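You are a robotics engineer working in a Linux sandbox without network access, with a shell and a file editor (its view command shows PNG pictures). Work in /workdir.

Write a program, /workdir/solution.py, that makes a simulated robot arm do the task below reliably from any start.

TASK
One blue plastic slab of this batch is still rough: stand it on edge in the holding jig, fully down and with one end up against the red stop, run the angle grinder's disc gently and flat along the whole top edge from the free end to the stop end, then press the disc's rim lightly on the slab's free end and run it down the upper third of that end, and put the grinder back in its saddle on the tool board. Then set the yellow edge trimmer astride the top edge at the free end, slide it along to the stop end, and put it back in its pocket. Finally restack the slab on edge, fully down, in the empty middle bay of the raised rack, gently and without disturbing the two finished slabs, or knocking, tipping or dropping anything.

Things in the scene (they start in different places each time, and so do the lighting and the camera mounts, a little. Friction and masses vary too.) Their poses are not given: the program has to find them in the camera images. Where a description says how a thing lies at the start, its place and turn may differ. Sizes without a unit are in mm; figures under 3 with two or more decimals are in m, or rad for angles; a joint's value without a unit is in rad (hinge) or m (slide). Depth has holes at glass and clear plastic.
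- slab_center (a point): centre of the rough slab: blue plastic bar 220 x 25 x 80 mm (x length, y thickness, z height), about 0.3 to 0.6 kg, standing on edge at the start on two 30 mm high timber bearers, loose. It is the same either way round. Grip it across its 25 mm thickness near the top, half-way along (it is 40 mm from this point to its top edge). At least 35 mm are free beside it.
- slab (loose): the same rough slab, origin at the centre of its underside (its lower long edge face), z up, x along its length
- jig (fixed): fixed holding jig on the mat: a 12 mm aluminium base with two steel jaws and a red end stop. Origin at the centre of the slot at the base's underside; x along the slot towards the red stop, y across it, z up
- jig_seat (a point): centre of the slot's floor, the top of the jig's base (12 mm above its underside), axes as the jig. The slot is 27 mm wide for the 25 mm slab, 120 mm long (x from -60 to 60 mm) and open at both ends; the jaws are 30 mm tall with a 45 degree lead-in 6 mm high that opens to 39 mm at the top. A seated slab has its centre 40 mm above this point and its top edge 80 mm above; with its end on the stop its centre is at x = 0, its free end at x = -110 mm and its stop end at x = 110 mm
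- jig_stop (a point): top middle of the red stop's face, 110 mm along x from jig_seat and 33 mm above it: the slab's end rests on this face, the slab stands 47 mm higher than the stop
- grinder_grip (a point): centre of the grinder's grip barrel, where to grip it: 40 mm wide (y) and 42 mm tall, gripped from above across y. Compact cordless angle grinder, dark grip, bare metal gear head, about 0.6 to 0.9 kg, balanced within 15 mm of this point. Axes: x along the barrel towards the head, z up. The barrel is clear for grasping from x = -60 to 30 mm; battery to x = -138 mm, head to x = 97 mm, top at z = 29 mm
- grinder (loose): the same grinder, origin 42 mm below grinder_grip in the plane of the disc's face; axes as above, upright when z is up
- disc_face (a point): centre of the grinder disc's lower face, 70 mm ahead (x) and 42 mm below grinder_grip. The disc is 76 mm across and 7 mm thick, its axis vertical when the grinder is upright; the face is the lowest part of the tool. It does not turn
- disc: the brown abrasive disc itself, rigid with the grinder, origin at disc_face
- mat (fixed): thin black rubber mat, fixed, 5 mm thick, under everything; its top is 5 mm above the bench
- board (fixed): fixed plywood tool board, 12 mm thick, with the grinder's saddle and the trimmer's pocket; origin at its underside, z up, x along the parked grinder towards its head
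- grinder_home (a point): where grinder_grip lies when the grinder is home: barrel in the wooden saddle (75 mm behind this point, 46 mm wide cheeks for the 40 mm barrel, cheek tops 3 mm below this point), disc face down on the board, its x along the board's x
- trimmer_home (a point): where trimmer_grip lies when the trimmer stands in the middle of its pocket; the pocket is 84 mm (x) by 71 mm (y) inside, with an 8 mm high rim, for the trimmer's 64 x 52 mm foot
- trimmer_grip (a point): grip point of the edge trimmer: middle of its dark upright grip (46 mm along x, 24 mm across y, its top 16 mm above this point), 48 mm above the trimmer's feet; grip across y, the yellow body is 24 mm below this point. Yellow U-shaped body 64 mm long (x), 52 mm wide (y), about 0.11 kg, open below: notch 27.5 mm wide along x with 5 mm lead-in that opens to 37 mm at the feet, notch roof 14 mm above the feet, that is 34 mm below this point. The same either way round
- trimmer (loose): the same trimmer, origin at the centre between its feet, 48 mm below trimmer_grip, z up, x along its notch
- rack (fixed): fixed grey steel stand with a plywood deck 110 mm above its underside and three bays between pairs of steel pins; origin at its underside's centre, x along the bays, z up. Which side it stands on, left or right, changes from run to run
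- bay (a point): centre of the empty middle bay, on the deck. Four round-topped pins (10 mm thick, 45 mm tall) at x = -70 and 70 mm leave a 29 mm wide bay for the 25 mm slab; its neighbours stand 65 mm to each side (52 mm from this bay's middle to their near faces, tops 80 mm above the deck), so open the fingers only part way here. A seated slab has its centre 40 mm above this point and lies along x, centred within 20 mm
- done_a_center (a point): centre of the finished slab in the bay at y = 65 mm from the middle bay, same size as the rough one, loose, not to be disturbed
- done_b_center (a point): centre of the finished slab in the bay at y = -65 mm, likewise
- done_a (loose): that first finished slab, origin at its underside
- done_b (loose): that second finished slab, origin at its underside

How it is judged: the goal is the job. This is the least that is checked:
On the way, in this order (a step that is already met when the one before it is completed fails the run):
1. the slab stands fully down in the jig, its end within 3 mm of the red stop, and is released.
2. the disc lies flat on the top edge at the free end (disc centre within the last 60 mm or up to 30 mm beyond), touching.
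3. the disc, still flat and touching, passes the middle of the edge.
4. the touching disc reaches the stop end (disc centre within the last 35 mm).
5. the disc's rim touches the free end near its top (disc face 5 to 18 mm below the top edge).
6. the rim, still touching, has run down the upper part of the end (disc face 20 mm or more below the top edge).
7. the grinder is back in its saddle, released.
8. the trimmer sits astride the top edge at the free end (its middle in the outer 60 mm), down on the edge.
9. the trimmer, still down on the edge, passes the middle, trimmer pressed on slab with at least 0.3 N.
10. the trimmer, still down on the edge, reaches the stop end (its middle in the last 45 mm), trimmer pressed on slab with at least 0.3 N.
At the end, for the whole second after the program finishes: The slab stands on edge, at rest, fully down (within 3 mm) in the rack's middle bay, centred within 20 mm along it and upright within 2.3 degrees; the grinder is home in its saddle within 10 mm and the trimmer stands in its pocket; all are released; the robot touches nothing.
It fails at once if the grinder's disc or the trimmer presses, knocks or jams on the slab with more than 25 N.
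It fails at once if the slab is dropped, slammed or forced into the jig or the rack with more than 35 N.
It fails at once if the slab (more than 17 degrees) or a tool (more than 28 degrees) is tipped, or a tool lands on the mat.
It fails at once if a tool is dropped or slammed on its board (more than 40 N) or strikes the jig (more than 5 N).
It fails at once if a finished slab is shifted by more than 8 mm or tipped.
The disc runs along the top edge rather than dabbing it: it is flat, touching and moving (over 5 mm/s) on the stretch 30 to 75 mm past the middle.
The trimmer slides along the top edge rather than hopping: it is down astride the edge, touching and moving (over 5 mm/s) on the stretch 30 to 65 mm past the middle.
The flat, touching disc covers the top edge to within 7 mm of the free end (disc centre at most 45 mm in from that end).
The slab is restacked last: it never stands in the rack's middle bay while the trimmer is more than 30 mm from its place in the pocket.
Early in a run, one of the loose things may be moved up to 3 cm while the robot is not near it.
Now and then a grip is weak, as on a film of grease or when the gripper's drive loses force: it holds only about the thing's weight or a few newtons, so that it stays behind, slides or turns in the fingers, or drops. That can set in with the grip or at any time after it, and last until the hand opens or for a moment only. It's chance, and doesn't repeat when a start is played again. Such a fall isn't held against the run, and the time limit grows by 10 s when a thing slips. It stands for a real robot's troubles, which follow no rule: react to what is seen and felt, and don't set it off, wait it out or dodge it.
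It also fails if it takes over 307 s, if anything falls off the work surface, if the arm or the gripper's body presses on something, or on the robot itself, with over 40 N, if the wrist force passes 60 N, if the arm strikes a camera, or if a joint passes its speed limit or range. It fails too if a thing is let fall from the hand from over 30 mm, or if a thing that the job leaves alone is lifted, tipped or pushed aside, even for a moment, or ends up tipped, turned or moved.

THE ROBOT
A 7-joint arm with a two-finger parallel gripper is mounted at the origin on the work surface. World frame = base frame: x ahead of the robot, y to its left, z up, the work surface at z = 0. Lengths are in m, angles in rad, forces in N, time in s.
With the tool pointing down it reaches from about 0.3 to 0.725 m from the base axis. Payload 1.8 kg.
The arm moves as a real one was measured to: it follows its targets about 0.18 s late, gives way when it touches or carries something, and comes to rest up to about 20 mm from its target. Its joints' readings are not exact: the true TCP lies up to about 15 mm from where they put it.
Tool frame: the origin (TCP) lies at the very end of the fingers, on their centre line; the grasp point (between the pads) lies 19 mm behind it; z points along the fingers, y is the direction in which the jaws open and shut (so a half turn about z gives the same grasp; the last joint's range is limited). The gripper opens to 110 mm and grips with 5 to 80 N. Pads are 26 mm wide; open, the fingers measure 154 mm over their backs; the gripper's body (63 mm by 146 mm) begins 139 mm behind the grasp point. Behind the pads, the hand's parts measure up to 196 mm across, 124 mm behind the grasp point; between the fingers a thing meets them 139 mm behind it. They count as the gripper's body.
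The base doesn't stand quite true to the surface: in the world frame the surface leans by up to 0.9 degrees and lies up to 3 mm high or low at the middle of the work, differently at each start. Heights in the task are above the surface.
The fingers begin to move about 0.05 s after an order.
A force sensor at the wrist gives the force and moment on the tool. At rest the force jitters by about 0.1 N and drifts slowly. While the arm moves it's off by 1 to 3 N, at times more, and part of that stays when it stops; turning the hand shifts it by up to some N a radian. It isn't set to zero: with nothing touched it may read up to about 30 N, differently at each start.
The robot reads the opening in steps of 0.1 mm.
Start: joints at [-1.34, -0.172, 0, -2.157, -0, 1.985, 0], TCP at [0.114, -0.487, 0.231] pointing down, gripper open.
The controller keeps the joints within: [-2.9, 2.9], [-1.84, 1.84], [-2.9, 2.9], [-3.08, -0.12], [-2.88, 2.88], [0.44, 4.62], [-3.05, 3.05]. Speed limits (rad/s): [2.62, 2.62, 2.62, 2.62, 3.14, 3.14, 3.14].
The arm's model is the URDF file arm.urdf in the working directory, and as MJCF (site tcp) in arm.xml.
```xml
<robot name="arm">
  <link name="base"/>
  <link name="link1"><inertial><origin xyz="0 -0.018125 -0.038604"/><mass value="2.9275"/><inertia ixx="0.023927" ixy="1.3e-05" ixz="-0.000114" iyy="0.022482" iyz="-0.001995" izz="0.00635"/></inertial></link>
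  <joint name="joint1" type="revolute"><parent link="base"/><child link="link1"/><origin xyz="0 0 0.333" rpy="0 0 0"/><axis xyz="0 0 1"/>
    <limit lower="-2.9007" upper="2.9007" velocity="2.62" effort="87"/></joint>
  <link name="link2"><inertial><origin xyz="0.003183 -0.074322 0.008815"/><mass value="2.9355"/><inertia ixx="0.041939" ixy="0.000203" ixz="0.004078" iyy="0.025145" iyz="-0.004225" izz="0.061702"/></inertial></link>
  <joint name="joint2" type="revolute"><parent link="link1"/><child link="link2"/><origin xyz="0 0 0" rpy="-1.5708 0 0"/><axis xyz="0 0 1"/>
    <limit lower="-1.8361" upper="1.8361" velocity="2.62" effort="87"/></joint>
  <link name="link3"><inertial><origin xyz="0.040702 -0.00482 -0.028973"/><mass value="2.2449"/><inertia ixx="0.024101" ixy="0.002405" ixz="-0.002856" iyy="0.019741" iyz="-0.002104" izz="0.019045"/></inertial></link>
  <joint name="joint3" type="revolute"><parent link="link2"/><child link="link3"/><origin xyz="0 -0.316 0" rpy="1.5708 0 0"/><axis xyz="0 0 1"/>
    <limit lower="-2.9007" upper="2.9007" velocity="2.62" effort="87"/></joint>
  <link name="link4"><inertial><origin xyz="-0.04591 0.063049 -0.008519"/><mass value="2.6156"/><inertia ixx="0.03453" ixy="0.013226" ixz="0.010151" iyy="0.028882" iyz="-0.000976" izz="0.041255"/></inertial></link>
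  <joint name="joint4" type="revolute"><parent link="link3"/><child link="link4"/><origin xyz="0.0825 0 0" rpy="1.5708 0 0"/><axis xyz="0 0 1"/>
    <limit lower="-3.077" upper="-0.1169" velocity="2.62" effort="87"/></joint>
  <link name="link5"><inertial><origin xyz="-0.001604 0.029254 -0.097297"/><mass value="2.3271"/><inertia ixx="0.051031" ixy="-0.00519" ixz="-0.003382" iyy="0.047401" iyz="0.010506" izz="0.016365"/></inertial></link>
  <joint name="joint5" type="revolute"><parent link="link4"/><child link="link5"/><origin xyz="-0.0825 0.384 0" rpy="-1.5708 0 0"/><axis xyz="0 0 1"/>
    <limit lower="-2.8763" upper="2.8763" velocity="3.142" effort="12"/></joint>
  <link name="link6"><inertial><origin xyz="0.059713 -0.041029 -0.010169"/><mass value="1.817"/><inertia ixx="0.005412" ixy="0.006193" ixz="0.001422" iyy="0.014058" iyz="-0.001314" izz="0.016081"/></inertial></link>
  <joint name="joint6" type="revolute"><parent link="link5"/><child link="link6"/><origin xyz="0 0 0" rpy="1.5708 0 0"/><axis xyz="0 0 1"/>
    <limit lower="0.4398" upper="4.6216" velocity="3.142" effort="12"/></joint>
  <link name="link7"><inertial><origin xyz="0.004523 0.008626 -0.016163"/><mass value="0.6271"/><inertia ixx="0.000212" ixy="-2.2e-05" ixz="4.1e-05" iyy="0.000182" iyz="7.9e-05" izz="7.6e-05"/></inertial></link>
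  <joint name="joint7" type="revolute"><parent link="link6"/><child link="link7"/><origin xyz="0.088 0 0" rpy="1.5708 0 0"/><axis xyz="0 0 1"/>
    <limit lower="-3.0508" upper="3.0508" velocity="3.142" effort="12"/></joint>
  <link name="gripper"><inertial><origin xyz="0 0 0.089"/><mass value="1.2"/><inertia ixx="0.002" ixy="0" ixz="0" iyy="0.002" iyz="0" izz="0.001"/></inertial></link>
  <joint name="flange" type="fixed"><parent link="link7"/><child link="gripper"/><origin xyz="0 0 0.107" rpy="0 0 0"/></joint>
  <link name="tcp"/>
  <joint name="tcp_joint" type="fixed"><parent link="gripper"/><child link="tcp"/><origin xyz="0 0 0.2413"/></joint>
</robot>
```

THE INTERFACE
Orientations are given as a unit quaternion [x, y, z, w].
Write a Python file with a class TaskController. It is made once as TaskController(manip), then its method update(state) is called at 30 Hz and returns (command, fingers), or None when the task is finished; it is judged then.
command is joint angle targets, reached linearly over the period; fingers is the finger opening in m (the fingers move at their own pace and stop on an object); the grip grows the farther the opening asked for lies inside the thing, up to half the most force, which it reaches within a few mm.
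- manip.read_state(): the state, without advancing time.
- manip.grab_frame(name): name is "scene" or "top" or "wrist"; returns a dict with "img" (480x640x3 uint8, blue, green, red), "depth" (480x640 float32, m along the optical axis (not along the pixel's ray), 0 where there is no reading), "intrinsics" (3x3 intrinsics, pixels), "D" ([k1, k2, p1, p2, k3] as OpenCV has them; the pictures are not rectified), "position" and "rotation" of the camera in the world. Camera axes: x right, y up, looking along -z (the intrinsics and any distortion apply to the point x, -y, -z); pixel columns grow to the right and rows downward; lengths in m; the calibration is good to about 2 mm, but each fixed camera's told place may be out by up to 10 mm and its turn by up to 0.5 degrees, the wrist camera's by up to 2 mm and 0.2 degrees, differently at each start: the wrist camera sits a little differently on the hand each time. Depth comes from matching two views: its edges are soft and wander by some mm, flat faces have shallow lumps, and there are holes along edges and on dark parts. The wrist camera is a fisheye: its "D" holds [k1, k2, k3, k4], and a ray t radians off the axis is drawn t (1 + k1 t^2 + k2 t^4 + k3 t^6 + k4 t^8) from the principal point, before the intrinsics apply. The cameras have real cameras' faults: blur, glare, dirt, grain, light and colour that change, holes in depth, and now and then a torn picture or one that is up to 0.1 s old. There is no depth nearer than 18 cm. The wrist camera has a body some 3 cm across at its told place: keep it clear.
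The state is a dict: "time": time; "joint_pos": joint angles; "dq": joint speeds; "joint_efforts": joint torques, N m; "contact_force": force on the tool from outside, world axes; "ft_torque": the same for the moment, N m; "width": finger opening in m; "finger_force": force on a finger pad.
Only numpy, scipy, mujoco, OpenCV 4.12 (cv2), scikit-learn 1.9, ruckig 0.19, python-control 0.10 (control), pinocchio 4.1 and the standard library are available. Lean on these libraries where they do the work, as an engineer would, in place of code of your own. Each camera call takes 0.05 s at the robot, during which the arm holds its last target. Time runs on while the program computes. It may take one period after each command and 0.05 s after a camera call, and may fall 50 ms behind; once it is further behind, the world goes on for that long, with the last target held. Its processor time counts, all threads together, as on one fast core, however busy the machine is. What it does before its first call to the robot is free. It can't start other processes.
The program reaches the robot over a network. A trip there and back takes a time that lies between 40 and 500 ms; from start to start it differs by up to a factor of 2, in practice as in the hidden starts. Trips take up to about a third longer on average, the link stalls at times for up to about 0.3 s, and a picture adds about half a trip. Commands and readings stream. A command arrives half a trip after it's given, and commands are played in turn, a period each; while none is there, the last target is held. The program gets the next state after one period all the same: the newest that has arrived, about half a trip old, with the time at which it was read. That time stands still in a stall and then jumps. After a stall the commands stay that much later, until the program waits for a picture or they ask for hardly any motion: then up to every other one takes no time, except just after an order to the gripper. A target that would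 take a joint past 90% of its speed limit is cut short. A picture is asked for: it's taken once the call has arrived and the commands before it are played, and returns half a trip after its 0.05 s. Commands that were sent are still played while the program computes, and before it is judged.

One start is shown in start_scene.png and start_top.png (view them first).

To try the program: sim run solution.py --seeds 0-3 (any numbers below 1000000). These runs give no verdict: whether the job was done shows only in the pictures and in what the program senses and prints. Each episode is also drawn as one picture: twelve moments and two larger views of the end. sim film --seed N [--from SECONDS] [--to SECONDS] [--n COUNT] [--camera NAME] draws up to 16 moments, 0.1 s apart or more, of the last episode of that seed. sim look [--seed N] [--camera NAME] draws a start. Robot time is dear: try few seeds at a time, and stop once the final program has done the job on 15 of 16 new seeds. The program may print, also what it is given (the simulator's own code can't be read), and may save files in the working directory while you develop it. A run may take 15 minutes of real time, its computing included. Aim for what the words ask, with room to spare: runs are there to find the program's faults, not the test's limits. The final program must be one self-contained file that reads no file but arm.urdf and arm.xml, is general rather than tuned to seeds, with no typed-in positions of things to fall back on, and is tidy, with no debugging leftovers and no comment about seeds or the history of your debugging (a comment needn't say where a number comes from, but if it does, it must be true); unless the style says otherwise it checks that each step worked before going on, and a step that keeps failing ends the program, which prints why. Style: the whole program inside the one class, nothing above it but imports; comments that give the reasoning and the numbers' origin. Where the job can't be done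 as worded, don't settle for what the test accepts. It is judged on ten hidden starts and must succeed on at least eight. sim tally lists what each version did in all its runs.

View /workdir/start_scene.png

View /workdir/start_top.png

```bash
cd /workdir; ls -la; cat arm.xml; sim --help; sim run --help; sim look --help; sim film --help; nproc; python -V
```

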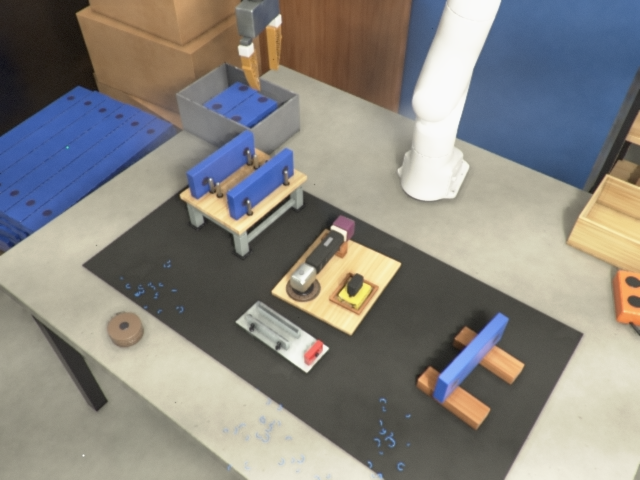

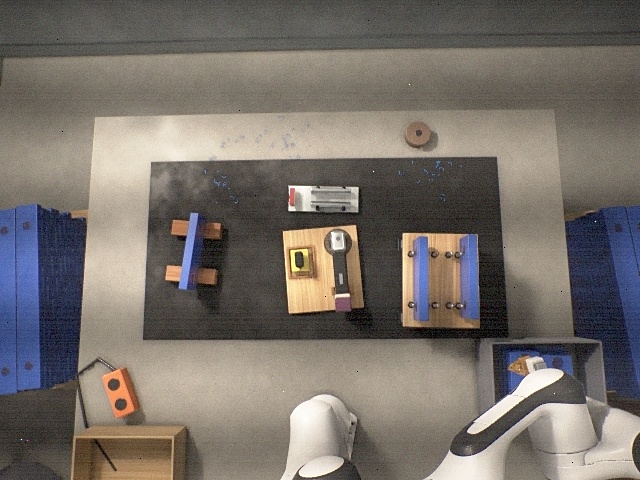

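```text
total 964
drwxr-xr-x  3 agent agent   4096 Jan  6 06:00 .
drwxr-xr-x 23 root  root    4096 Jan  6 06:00 ..
-rw-r--r--  1 agent agent   3548 Jan  1  1970 arm.urdf
-rw-r--r--  1 agent agent   2521 Jan  1  1970 arm.xml
drwxr-xr-x  2 agent agent   4096 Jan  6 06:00 pics
-rw-r--r--  1 agent agent 392069 Jan  1  1970 start_scene.png
-rw-r--r--  1 agent agent 572034 Jan  1  1970 start_top.png
<mujoco model="arm">
  <compiler angle="radian" eulerseq="XYZ"/>
  <worldbody>
    <body name="link1" pos="0 0 0.333" euler="0 0 0">
      <joint name="joint1" axis="0 0 1" range="-2.9007 2.9007" armature="0.187"/>
      <inertial pos="0 -0.018125 -0.038604" mass="2.9275" fullinertia="0.023927 0.022482 0.00635 1.3e-05 -0.000114 -0.001995"/>
      <body name="link2" pos="0 0 0" euler="-1.5708 0 0">
        <joint name="joint2" axis="0 0 1" range="-1.8361 1.8361" armature="0.0886"/>
        <inertial pos="0.003183 -0.074322 0.008815" mass="2.9355" fullinertia="0.041939 0.025145 0.061702 0.000203 0.004078 -0.004225"/>
        <body name="link3" pos="0 -0.316 0" euler="1.5708 0 0">
          <joint name="joint3" axis="0 0 1" range="-2.9007 2.9007" armature="0.0942"/>
          <inertial pos="0.040702 -0.00482 -0.028973" mass="2.2449" fullinertia="0.024101 0.019741 0.019045 0.002405 -0.002856 -0.002104"/>
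          <body name="link4" pos="0.0825 0 0" euler="1.5708 0 0">
            <joint name="joint4" axis="0 0 1" range="-3.077 -0.1169" armature="0.119"/>
            <inertial pos="-0.04591 0.063049 -0.008519" mass="2.6156" fullinertia="0.03453 0.028882 0.041255 0.013226 0.010151 -0.000976"/>
            <body name="link5" pos="-0.0825 0.384 0" euler="-1.5708 0 0">
              <joint name="joint5" axis="0 0 1" range="-2.8763 2.8763" armature="0.0706"/>
              <inertial pos="-0.001604 0.029254 -0.097297" mass="2.3271" fullinertia="0.051031 0.047401 0.016365 -0.00519 -0.003382 0.010506"/>
              <body name="link6" pos="0 0 0" euler="1.5708 0 0">
                <joint name="joint6" axis="0 0 1" range="0.4398 4.6216" armature="0.0382"/>
                <inertial pos="0.059713 -0.041029 -0.010169" mass="1.817" fullinertia="0.005412 0.014058 0.016081 0.006193 0.001422 -0.001314"/>
                <body name="link7" pos="0.088 0 0" euler="1.5708 0 0">
                  <joint name="joint7" axis="0 0 1" range="-3.0508 3.0508" armature="0.0348"/>
                  <inertial pos="0.004523 0.008626 -0.016163" mass="0.6271" fullinertia="0.000212 0.000182 7.6e-05 -2.2e-05 4.1e-05 7.9e-05"/>
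                  <body name="gripper" pos="0 0 0.107" euler="0 0 0">
                    <inertial pos="0 0 0.089" mass="1.2" diaginertia="0.002 0.002 0.001"/>
                    <site name="tcp" pos="0 0 0.2413"/>
                  </body>
                </body>
              </body>
            </body>
          </body>
        </body>
      </body>
    </body>
  </worldbody>
</mujoco>usage: sim [-h] {run,look,film,tally} ...

positional arguments:
  {run,look,film,tally}

options:
  -h, --help            show this help message and exit
usage: sim run [-h] [--seeds SEEDS] [--film] program

positional arguments:
  program

options:
  -h, --help     show this help message and exit
  --seeds SEEDS
  --film
usage: sim look [-h] [--seed SEED] [--camera CAMERA]

options:
  -h, --help       show this help message and exit
  --seed SEED
  --camera CAMERA
usage: sim film [-h] [--seed SEED] [--from START] [--to STOP] [--n N]
                [--camera CAMERA]

options:
  -h, --help       show this help message and exit
  --seed SEED
  --from START
  --to STOP
  --n N
  --camera CAMERA
4
Python 3.13.15
```

```bash
cd /workdir; for s in 1 2 3; do sim look --seed $s --camera top; done; sim look --seed 1 --camera wrist; sim look --seed 1; ls pics; sim tally; pip list 2>/dev/null
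```

```text
picture: /workdir/pics/look_1.png
picture: /workdir/pics/look_2.png
picture: /workdir/pics/look_3.png
picture: /workdir/pics/look_4.png
picture: /workdir/pics/look_5.png
look_1.png
look_2.png
look_3.png
look_4.png
look_5.png
no runs yet
```

```bash
cd /workdir; python -c "
import cv2,numpy as np
im=[cv2.imread(f'pics/look_{i}.png') for i in range(1,6)]
print([i.shape for i in im])
cv2.imwrite('m.png',np.vstack([np.hstack(im[:2]),np.hstack(im[2:4])]))"
```

View /workdir/m.png

```text
[(480, 640, 3), (480, 640, 3), (480, 640, 3), (480, 640, 3), (480, 640, 3)]
```

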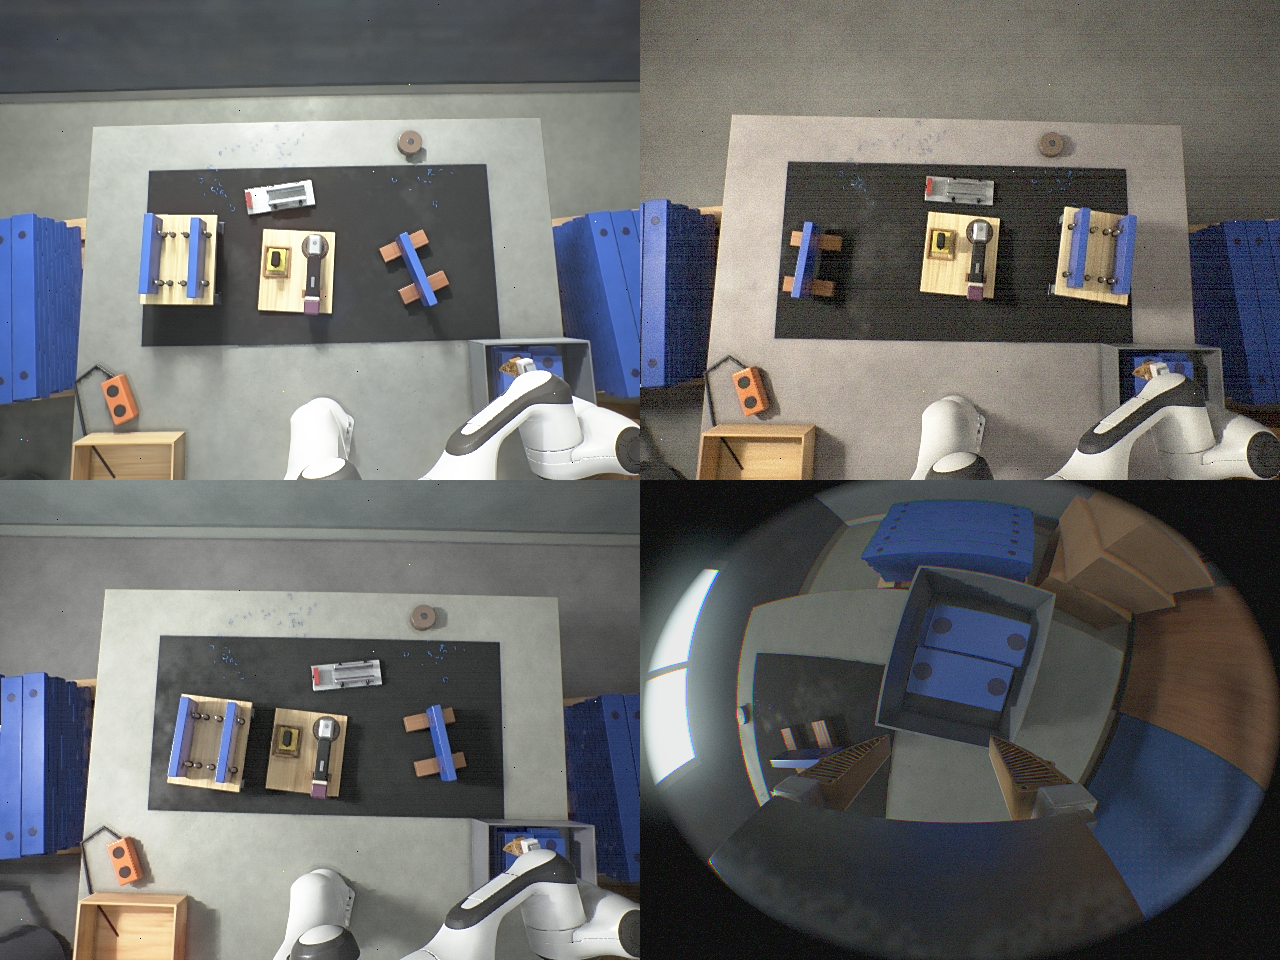

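```bash
mkdir -p /workdir/dev /workdir/data; cd /workdir; cat > dev/probe1.py <<'E'
import numpy as np, mujoco, pickle, time
from scipy.spatial.transform import Rotation as Rot
class TaskController:
    def __init__(s, manip):
        s.m=manip; s.M=mujoco.MjModel.from_xml_path('arm.xml'); s.D=mujoco.MjData(s.M)
        s.st=manip.read_state(); s.q=np.array(s.st['joint_pos']); s.log=[]; s.fr=[]; s.g=s.run(); s.w=.11
        print(s.st)
    def fk(s,q):
        s.D.qpos[:]=q; mujoco.mj_kinematics(s.M,s.D); mujoco.mj_comPos(s.M,s.D)
        return s.D.site_xpos[0].copy(), s.D.site_xmat[0].reshape(3,3).copy()
    def ik(s,p,R,q):
        q=q.copy()
        for i in range(50):
            a,B=s.fk(q); J=np.zeros((6,7)); mujoco.mj_jacSite(s.M,s.D,J[:3],J[3:],0)
            e=np.r_[p-a,Rot.from_matrix(R@B.T).as_rotvec()]
            J[:,2]=0
            q+=np.linalg.pinv(J)@e*min(1,.3/(np.linalg.norm(e)+1e-9))
            if np.linalg.norm(e)<1e-6: break
        return q
    def go(s,p,yaw,T):
        R=Rot.from_euler('z',yaw).as_matrix()@np.diag([1,-1,-1.])
        q1=s.ik(np.array(p),R,s.q); q0=s.q.copy(); n=int(T*30)
        for i in range(1,n+1):
            u=i/n; s.q=q0+(q1-q0)*(10*u**3-15*u**4+6*u**5); yield
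        for i in range(40): yield
        a,B=s.fk(s.st['joint_pos']); print(round(s.st['time'],2),p,yaw,np.round((a-p)*1e3,1),np.round(Rot.from_matrix(B@R.T).as_rotvec(degrees=True),2),np.round(s.st['contact_force'],2),np.round(s.st['ft_torque'],2),np.round(s.q,2))
    def grab(s,n):
        t=s.st['time']; f=s.m.grab_frame(n); f['name']=n; f['st']=s.m.read_state(); f['t0']=t; s.fr.append(f); print(n,t,f['st']['time'])
    def run(s):
        print(s.fk(s.q))
        for n in ['top','top','scene','wrist']: s.grab(n); yield
        yield from s.go([.114,-.487,.36],-1.34,1.2)
        for p,yaw in [([.42,-.33,.33],0),([.42,0,.25],0),([.40,0,.15],0),([.55,0,.13],0),([.6,0,.13],1.57),([.6,0,.13],-1.57),([.42,0,.33],0),([.42,.33,.33],0)]:
            yield from s.go(p,yaw,2.5)
            s.grab('wrist'); yield
            s.grab('top'); yield
        # small slow moves
        yield from s.go([.6,0,.2],0,2.5)
        for d in [(0,0,.002),(0,0,-.002),(0,.002,0),(0,-.002,0),(0,.01,0),(0,-.01,0),(0.01,0,0),(-0.01,0,0),(0,0,.01),(0,0,-.01)]:
            yield from s.go(np.array([.6,0,.2])+d,0,.5)
        s.w=0
        for i in range(45): yield
        s.grab('wrist')
        s.w=.04
        for i in range(45): yield
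        s.grab('wrist')
        pickle.dump((s.log,s.fr),open('data/p1_%d.pkl'%int(time.time()),'wb'))
    def update(s,st):
        s.st=st
        try: next(s.g)
        except StopIteration: return None
        s.log.append((st,s.q.copy(),s.w))
        return s.q,s.w
E
time sim run dev/probe1.py --seeds 1; ls data pics
```

```text
seed 1: ran (64.08 s, 0.06 s of it while the program computed)
  peaks (forces smoothed over 0.04 s; joint_speed as a share of its limit): {'wrist_N': 1.18, 'joint_speed': 0.67}
  printed:
    {'time': 0.0, 'joint_pos': array([-1.33999916e+00, -1.68075541e-01,  9.57623039e-07, -2.15746792e+00,
            1.04705857e-06,  1.98499916e+00, -1.91101953e-06]), 'dq': array([-0.00168578, -0.00020742,  0.00202874,  0.00231118,  0.00129825,
            0.00068257,  0.00146188]), 'joint_efforts': array([  0.33294766, -27.72294834,   0.21715278,  25.53566403,
             0.79000758,   2.72026054,   0.03038724]), 'contact_force': array([ 1.10572633, -7.01035706, -3.18496377]), 'ft_torque': array([ 0.0191141 , -0.02200931,  0.02786448]), 'finger_force': 0.0, 'width': 0.110484}
    (array([ 0.11422745, -0.48608324,  0.22895428]), array([[ 2.28754994e-01, -9.73483517e-01, -9.97143652e-04],
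           [-9.73474115e-01, -2.28757167e-01,  4.27855683e-03],
           [-4.39320831e-03, -8.04770831e-06, -9.99990350e-01]]))
    top 0.0 0.125
    top 0.1583 0.325
    scene 0.3583 0.525
    wrist 0.5583 0.725
    3.29 [0.114, -0.487, 0.36] -1.34 [ 1.1 -3.  -5.2] [-0.48 -0.11 -0.  ] [ 1.26 -6.75 -3.48] [0.05 0.02 0.03] [-1.34 -0.19  0.   -1.84 -0.    1.66 -0.  ]
    7.12 [0.42, -0.33, 0.33] 0 [-6.1  5.4 -5.1] [ 0.58  0.82 -0.77] [ 1.07 -6.54 -3.05] [-0.05  0.06 -0.1 ] [-0.67 -0.09  0.   -1.81 -0.    1.72 -0.67]
    wrist 7.125 7.2917
    top 7.325 7.5
    11.36 [0.42, 0, 0.25] 0 [-0.6 -2.6 -4. ] [-0.15  1.64  0.58] [ 1.59 -6.67 -2.97] [-0.   -0.03 -0.09] [-0.   -0.43  0.   -2.36 -0.    1.93 -0.  ]
    wrist 11.3583 11.5333
    top 11.5583 11.7417
    15.61 [0.4, 0, 0.15] 0 [-3.9 -2.7 -1.1] [-0.16  1.15  0.57] [ 1.35 -6.46 -3.08] [ 0.02 -0.   -0.1 ] [-0.  -0.4  0.  -2.6 -0.   2.2 -0. ]
    wrist 15.6083 15.775
    top 15.8083 15.975
    19.84 [0.55, 0, 0.13] 0 [-7.4 -2.3 -3.7] [0.04 0.84 0.61] [ 1.24 -6.78 -3.13] [ 0.02 -0.01 -0.1 ] [-0.    0.07  0.   -2.14 -0.    2.21  0.  ]
    wrist 19.8417 20.0083
    top 20.0417 20.2083
    24.07 [0.6, 0, 0.13] 1.57 [-0.5 -0.6 -5.1] [ 0.1  -0.61 -0.83] [ 0.73 -6.26 -2.96] [-0.13  0.06 -0.02] [-0.    0.21  0.   -1.95 -0.    2.16 -1.57]
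    wrist 24.075 24.25
    top 24.2833 24.45
    28.32 [0.6, 0, 0.13] -1.57 [-1.2 -0.6 -5.3] [ 0.09 -0.49  0.67] [ 1.19 -7.14 -3.14] [ 0.02 -0.1   0.04] [-0.    0.21  0.   -1.95 -0.    2.16  1.57]
    wrist 28.3167 28.4833
    top 28.5167 28.6833
    32.55 [0.42, 0, 0.33] 0 [ 8.3 -0.8 -4.4] [-0.18  0.02 -0.84] [ 1.2  -6.64 -2.99] [ 0.01  0.03 -0.11] [-0.   -0.44  0.   -2.16 -0.    1.72 -0.  ]
    wrist 32.55 32.7083
    top 32.75 32.9167
    36.78 [0.42, 0.33, 0.33] 0 [-1.  -3.6 -6.2] [-0.17  0.16  0.62] [ 1.21 -6.73 -2.95] [ 0.04 -0.   -0.1 ] [ 0.67 -0.09  0.   -1.81 -0.    1.72  0.67]
    wrist 36.7833 36.9417
    top 36.975 37.1417
    41.01 [0.6, 0, 0.2] 0 [-3.3  1.  -2.1] [-0.03  1.05 -0.76] [ 1.32 -6.38 -2.95] [-0.   -0.01 -0.09] [-0.    0.15  0.   -1.85 -0.    2.    0.  ]
    42.84 [0.6   0.    0.202] 0 [-3.3  1.1 -4.1] [-0.03  1.04 -0.76] [ 1.26 -6.44 -2.87] [ 0.01 -0.01 -0.09] [-0.    0.15  0.   -1.85 -0.    2.    0.  ]
    44.67 [0.6   0.    0.198] 0 [-3.5  1.1 -1.5] [-0.03  1.03 -0.76] [ 1.31 -6.63 -2.9 ] [-0.02 -0.01 -0.11] [-0.    0.15  0.   -1.85 -0.    2.01  0.  ]
    46.5 [0.6   0.002 0.2  ] 0 [-3.5 -0.9 -3.5] [-0.03  1.03 -0.76] [ 1.25 -6.68 -3.04] [ 0.02 -0.   -0.11] [ 0.    0.15  0.   -1.85 -0.    2.    0.  ]
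    48.34 [ 0.6   -0.002  0.2  ] 0 [-3.5  2.6 -3.5] [-0.03  1.03 -0.7 ] [ 1.3  -6.71 -2.86] [ 0.   -0.03 -0.11] [-0.    0.15  0.   -1.85 -0.    2.   -0.  ]
    50.17 [0.6  0.01 0.2 ] 0 [-3.6 -2.  -3.5] [-0.03  1.03  0.01] [ 1.29 -7.01 -2.78] [-0.01 -0.02 -0.1 ] [ 0.02  0.15  0.   -1.85 -0.    2.    0.02]
    52.01 [ 0.6  -0.01  0.2 ] 0 [-3.6  0.6 -3.5] [-0.    1.03 -0.76] [ 1.18 -6.57 -2.9 ] [ 0.   -0.01 -0.09] [-0.02  0.15  0.   -1.85 -0.    2.   -0.02]
    53.84 [0.61 0.   0.2 ] 0 [-7.6 -1.9 -4.3] [-0.01  0.85 -0.04] [ 1.07 -6.78 -2.83] [ 0.    0.01 -0.1 ] [-0.    0.18  0.   -1.81 -0.    1.99  0.  ]
    55.67 [0.59 0.   0.2 ] 0 [ 1.3 -1.9 -5.9] [-0.01  1.3  -0.04] [ 1.43 -6.54 -3.11] [ 0.01 -0.03 -0.09] [-0.    0.12  0.   -1.89 -0.    2.01  0.  ]
    57.51 [0.6  0.   0.21] 0 [-0.5 -1.9 -6.9] [-0.01  0.2  -0.04] [ 1.34 -6.66 -3.06] [ 0.    0.03 -0.08] [-0.    0.14  0.   -1.83 -0.    1.98  0.  ]
    59.34 [0.6  0.   0.19] 0 [-3.3 -1.9 -3.4] [-0.01  1.09 -0.04] [ 1.29 -6.56 -2.95] [ 0.01 -0.01 -0.09] [-0.    0.16  0.   -1.87 -0.    2.02  0.  ]
    wrist 60.8417 61.025
    wrist 62.525 62.6833
seed 1 drawn, picture: /workdir/pics/film_1_1.png
1 run
data:
p1_1799215358.pkl

pics:
film_1_1.png
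look_1.png
look_2.png
look_3.png
look_4.png
look_5.png

real	1m15.469s
user	0m0.038s
sys	0m0.013s
```

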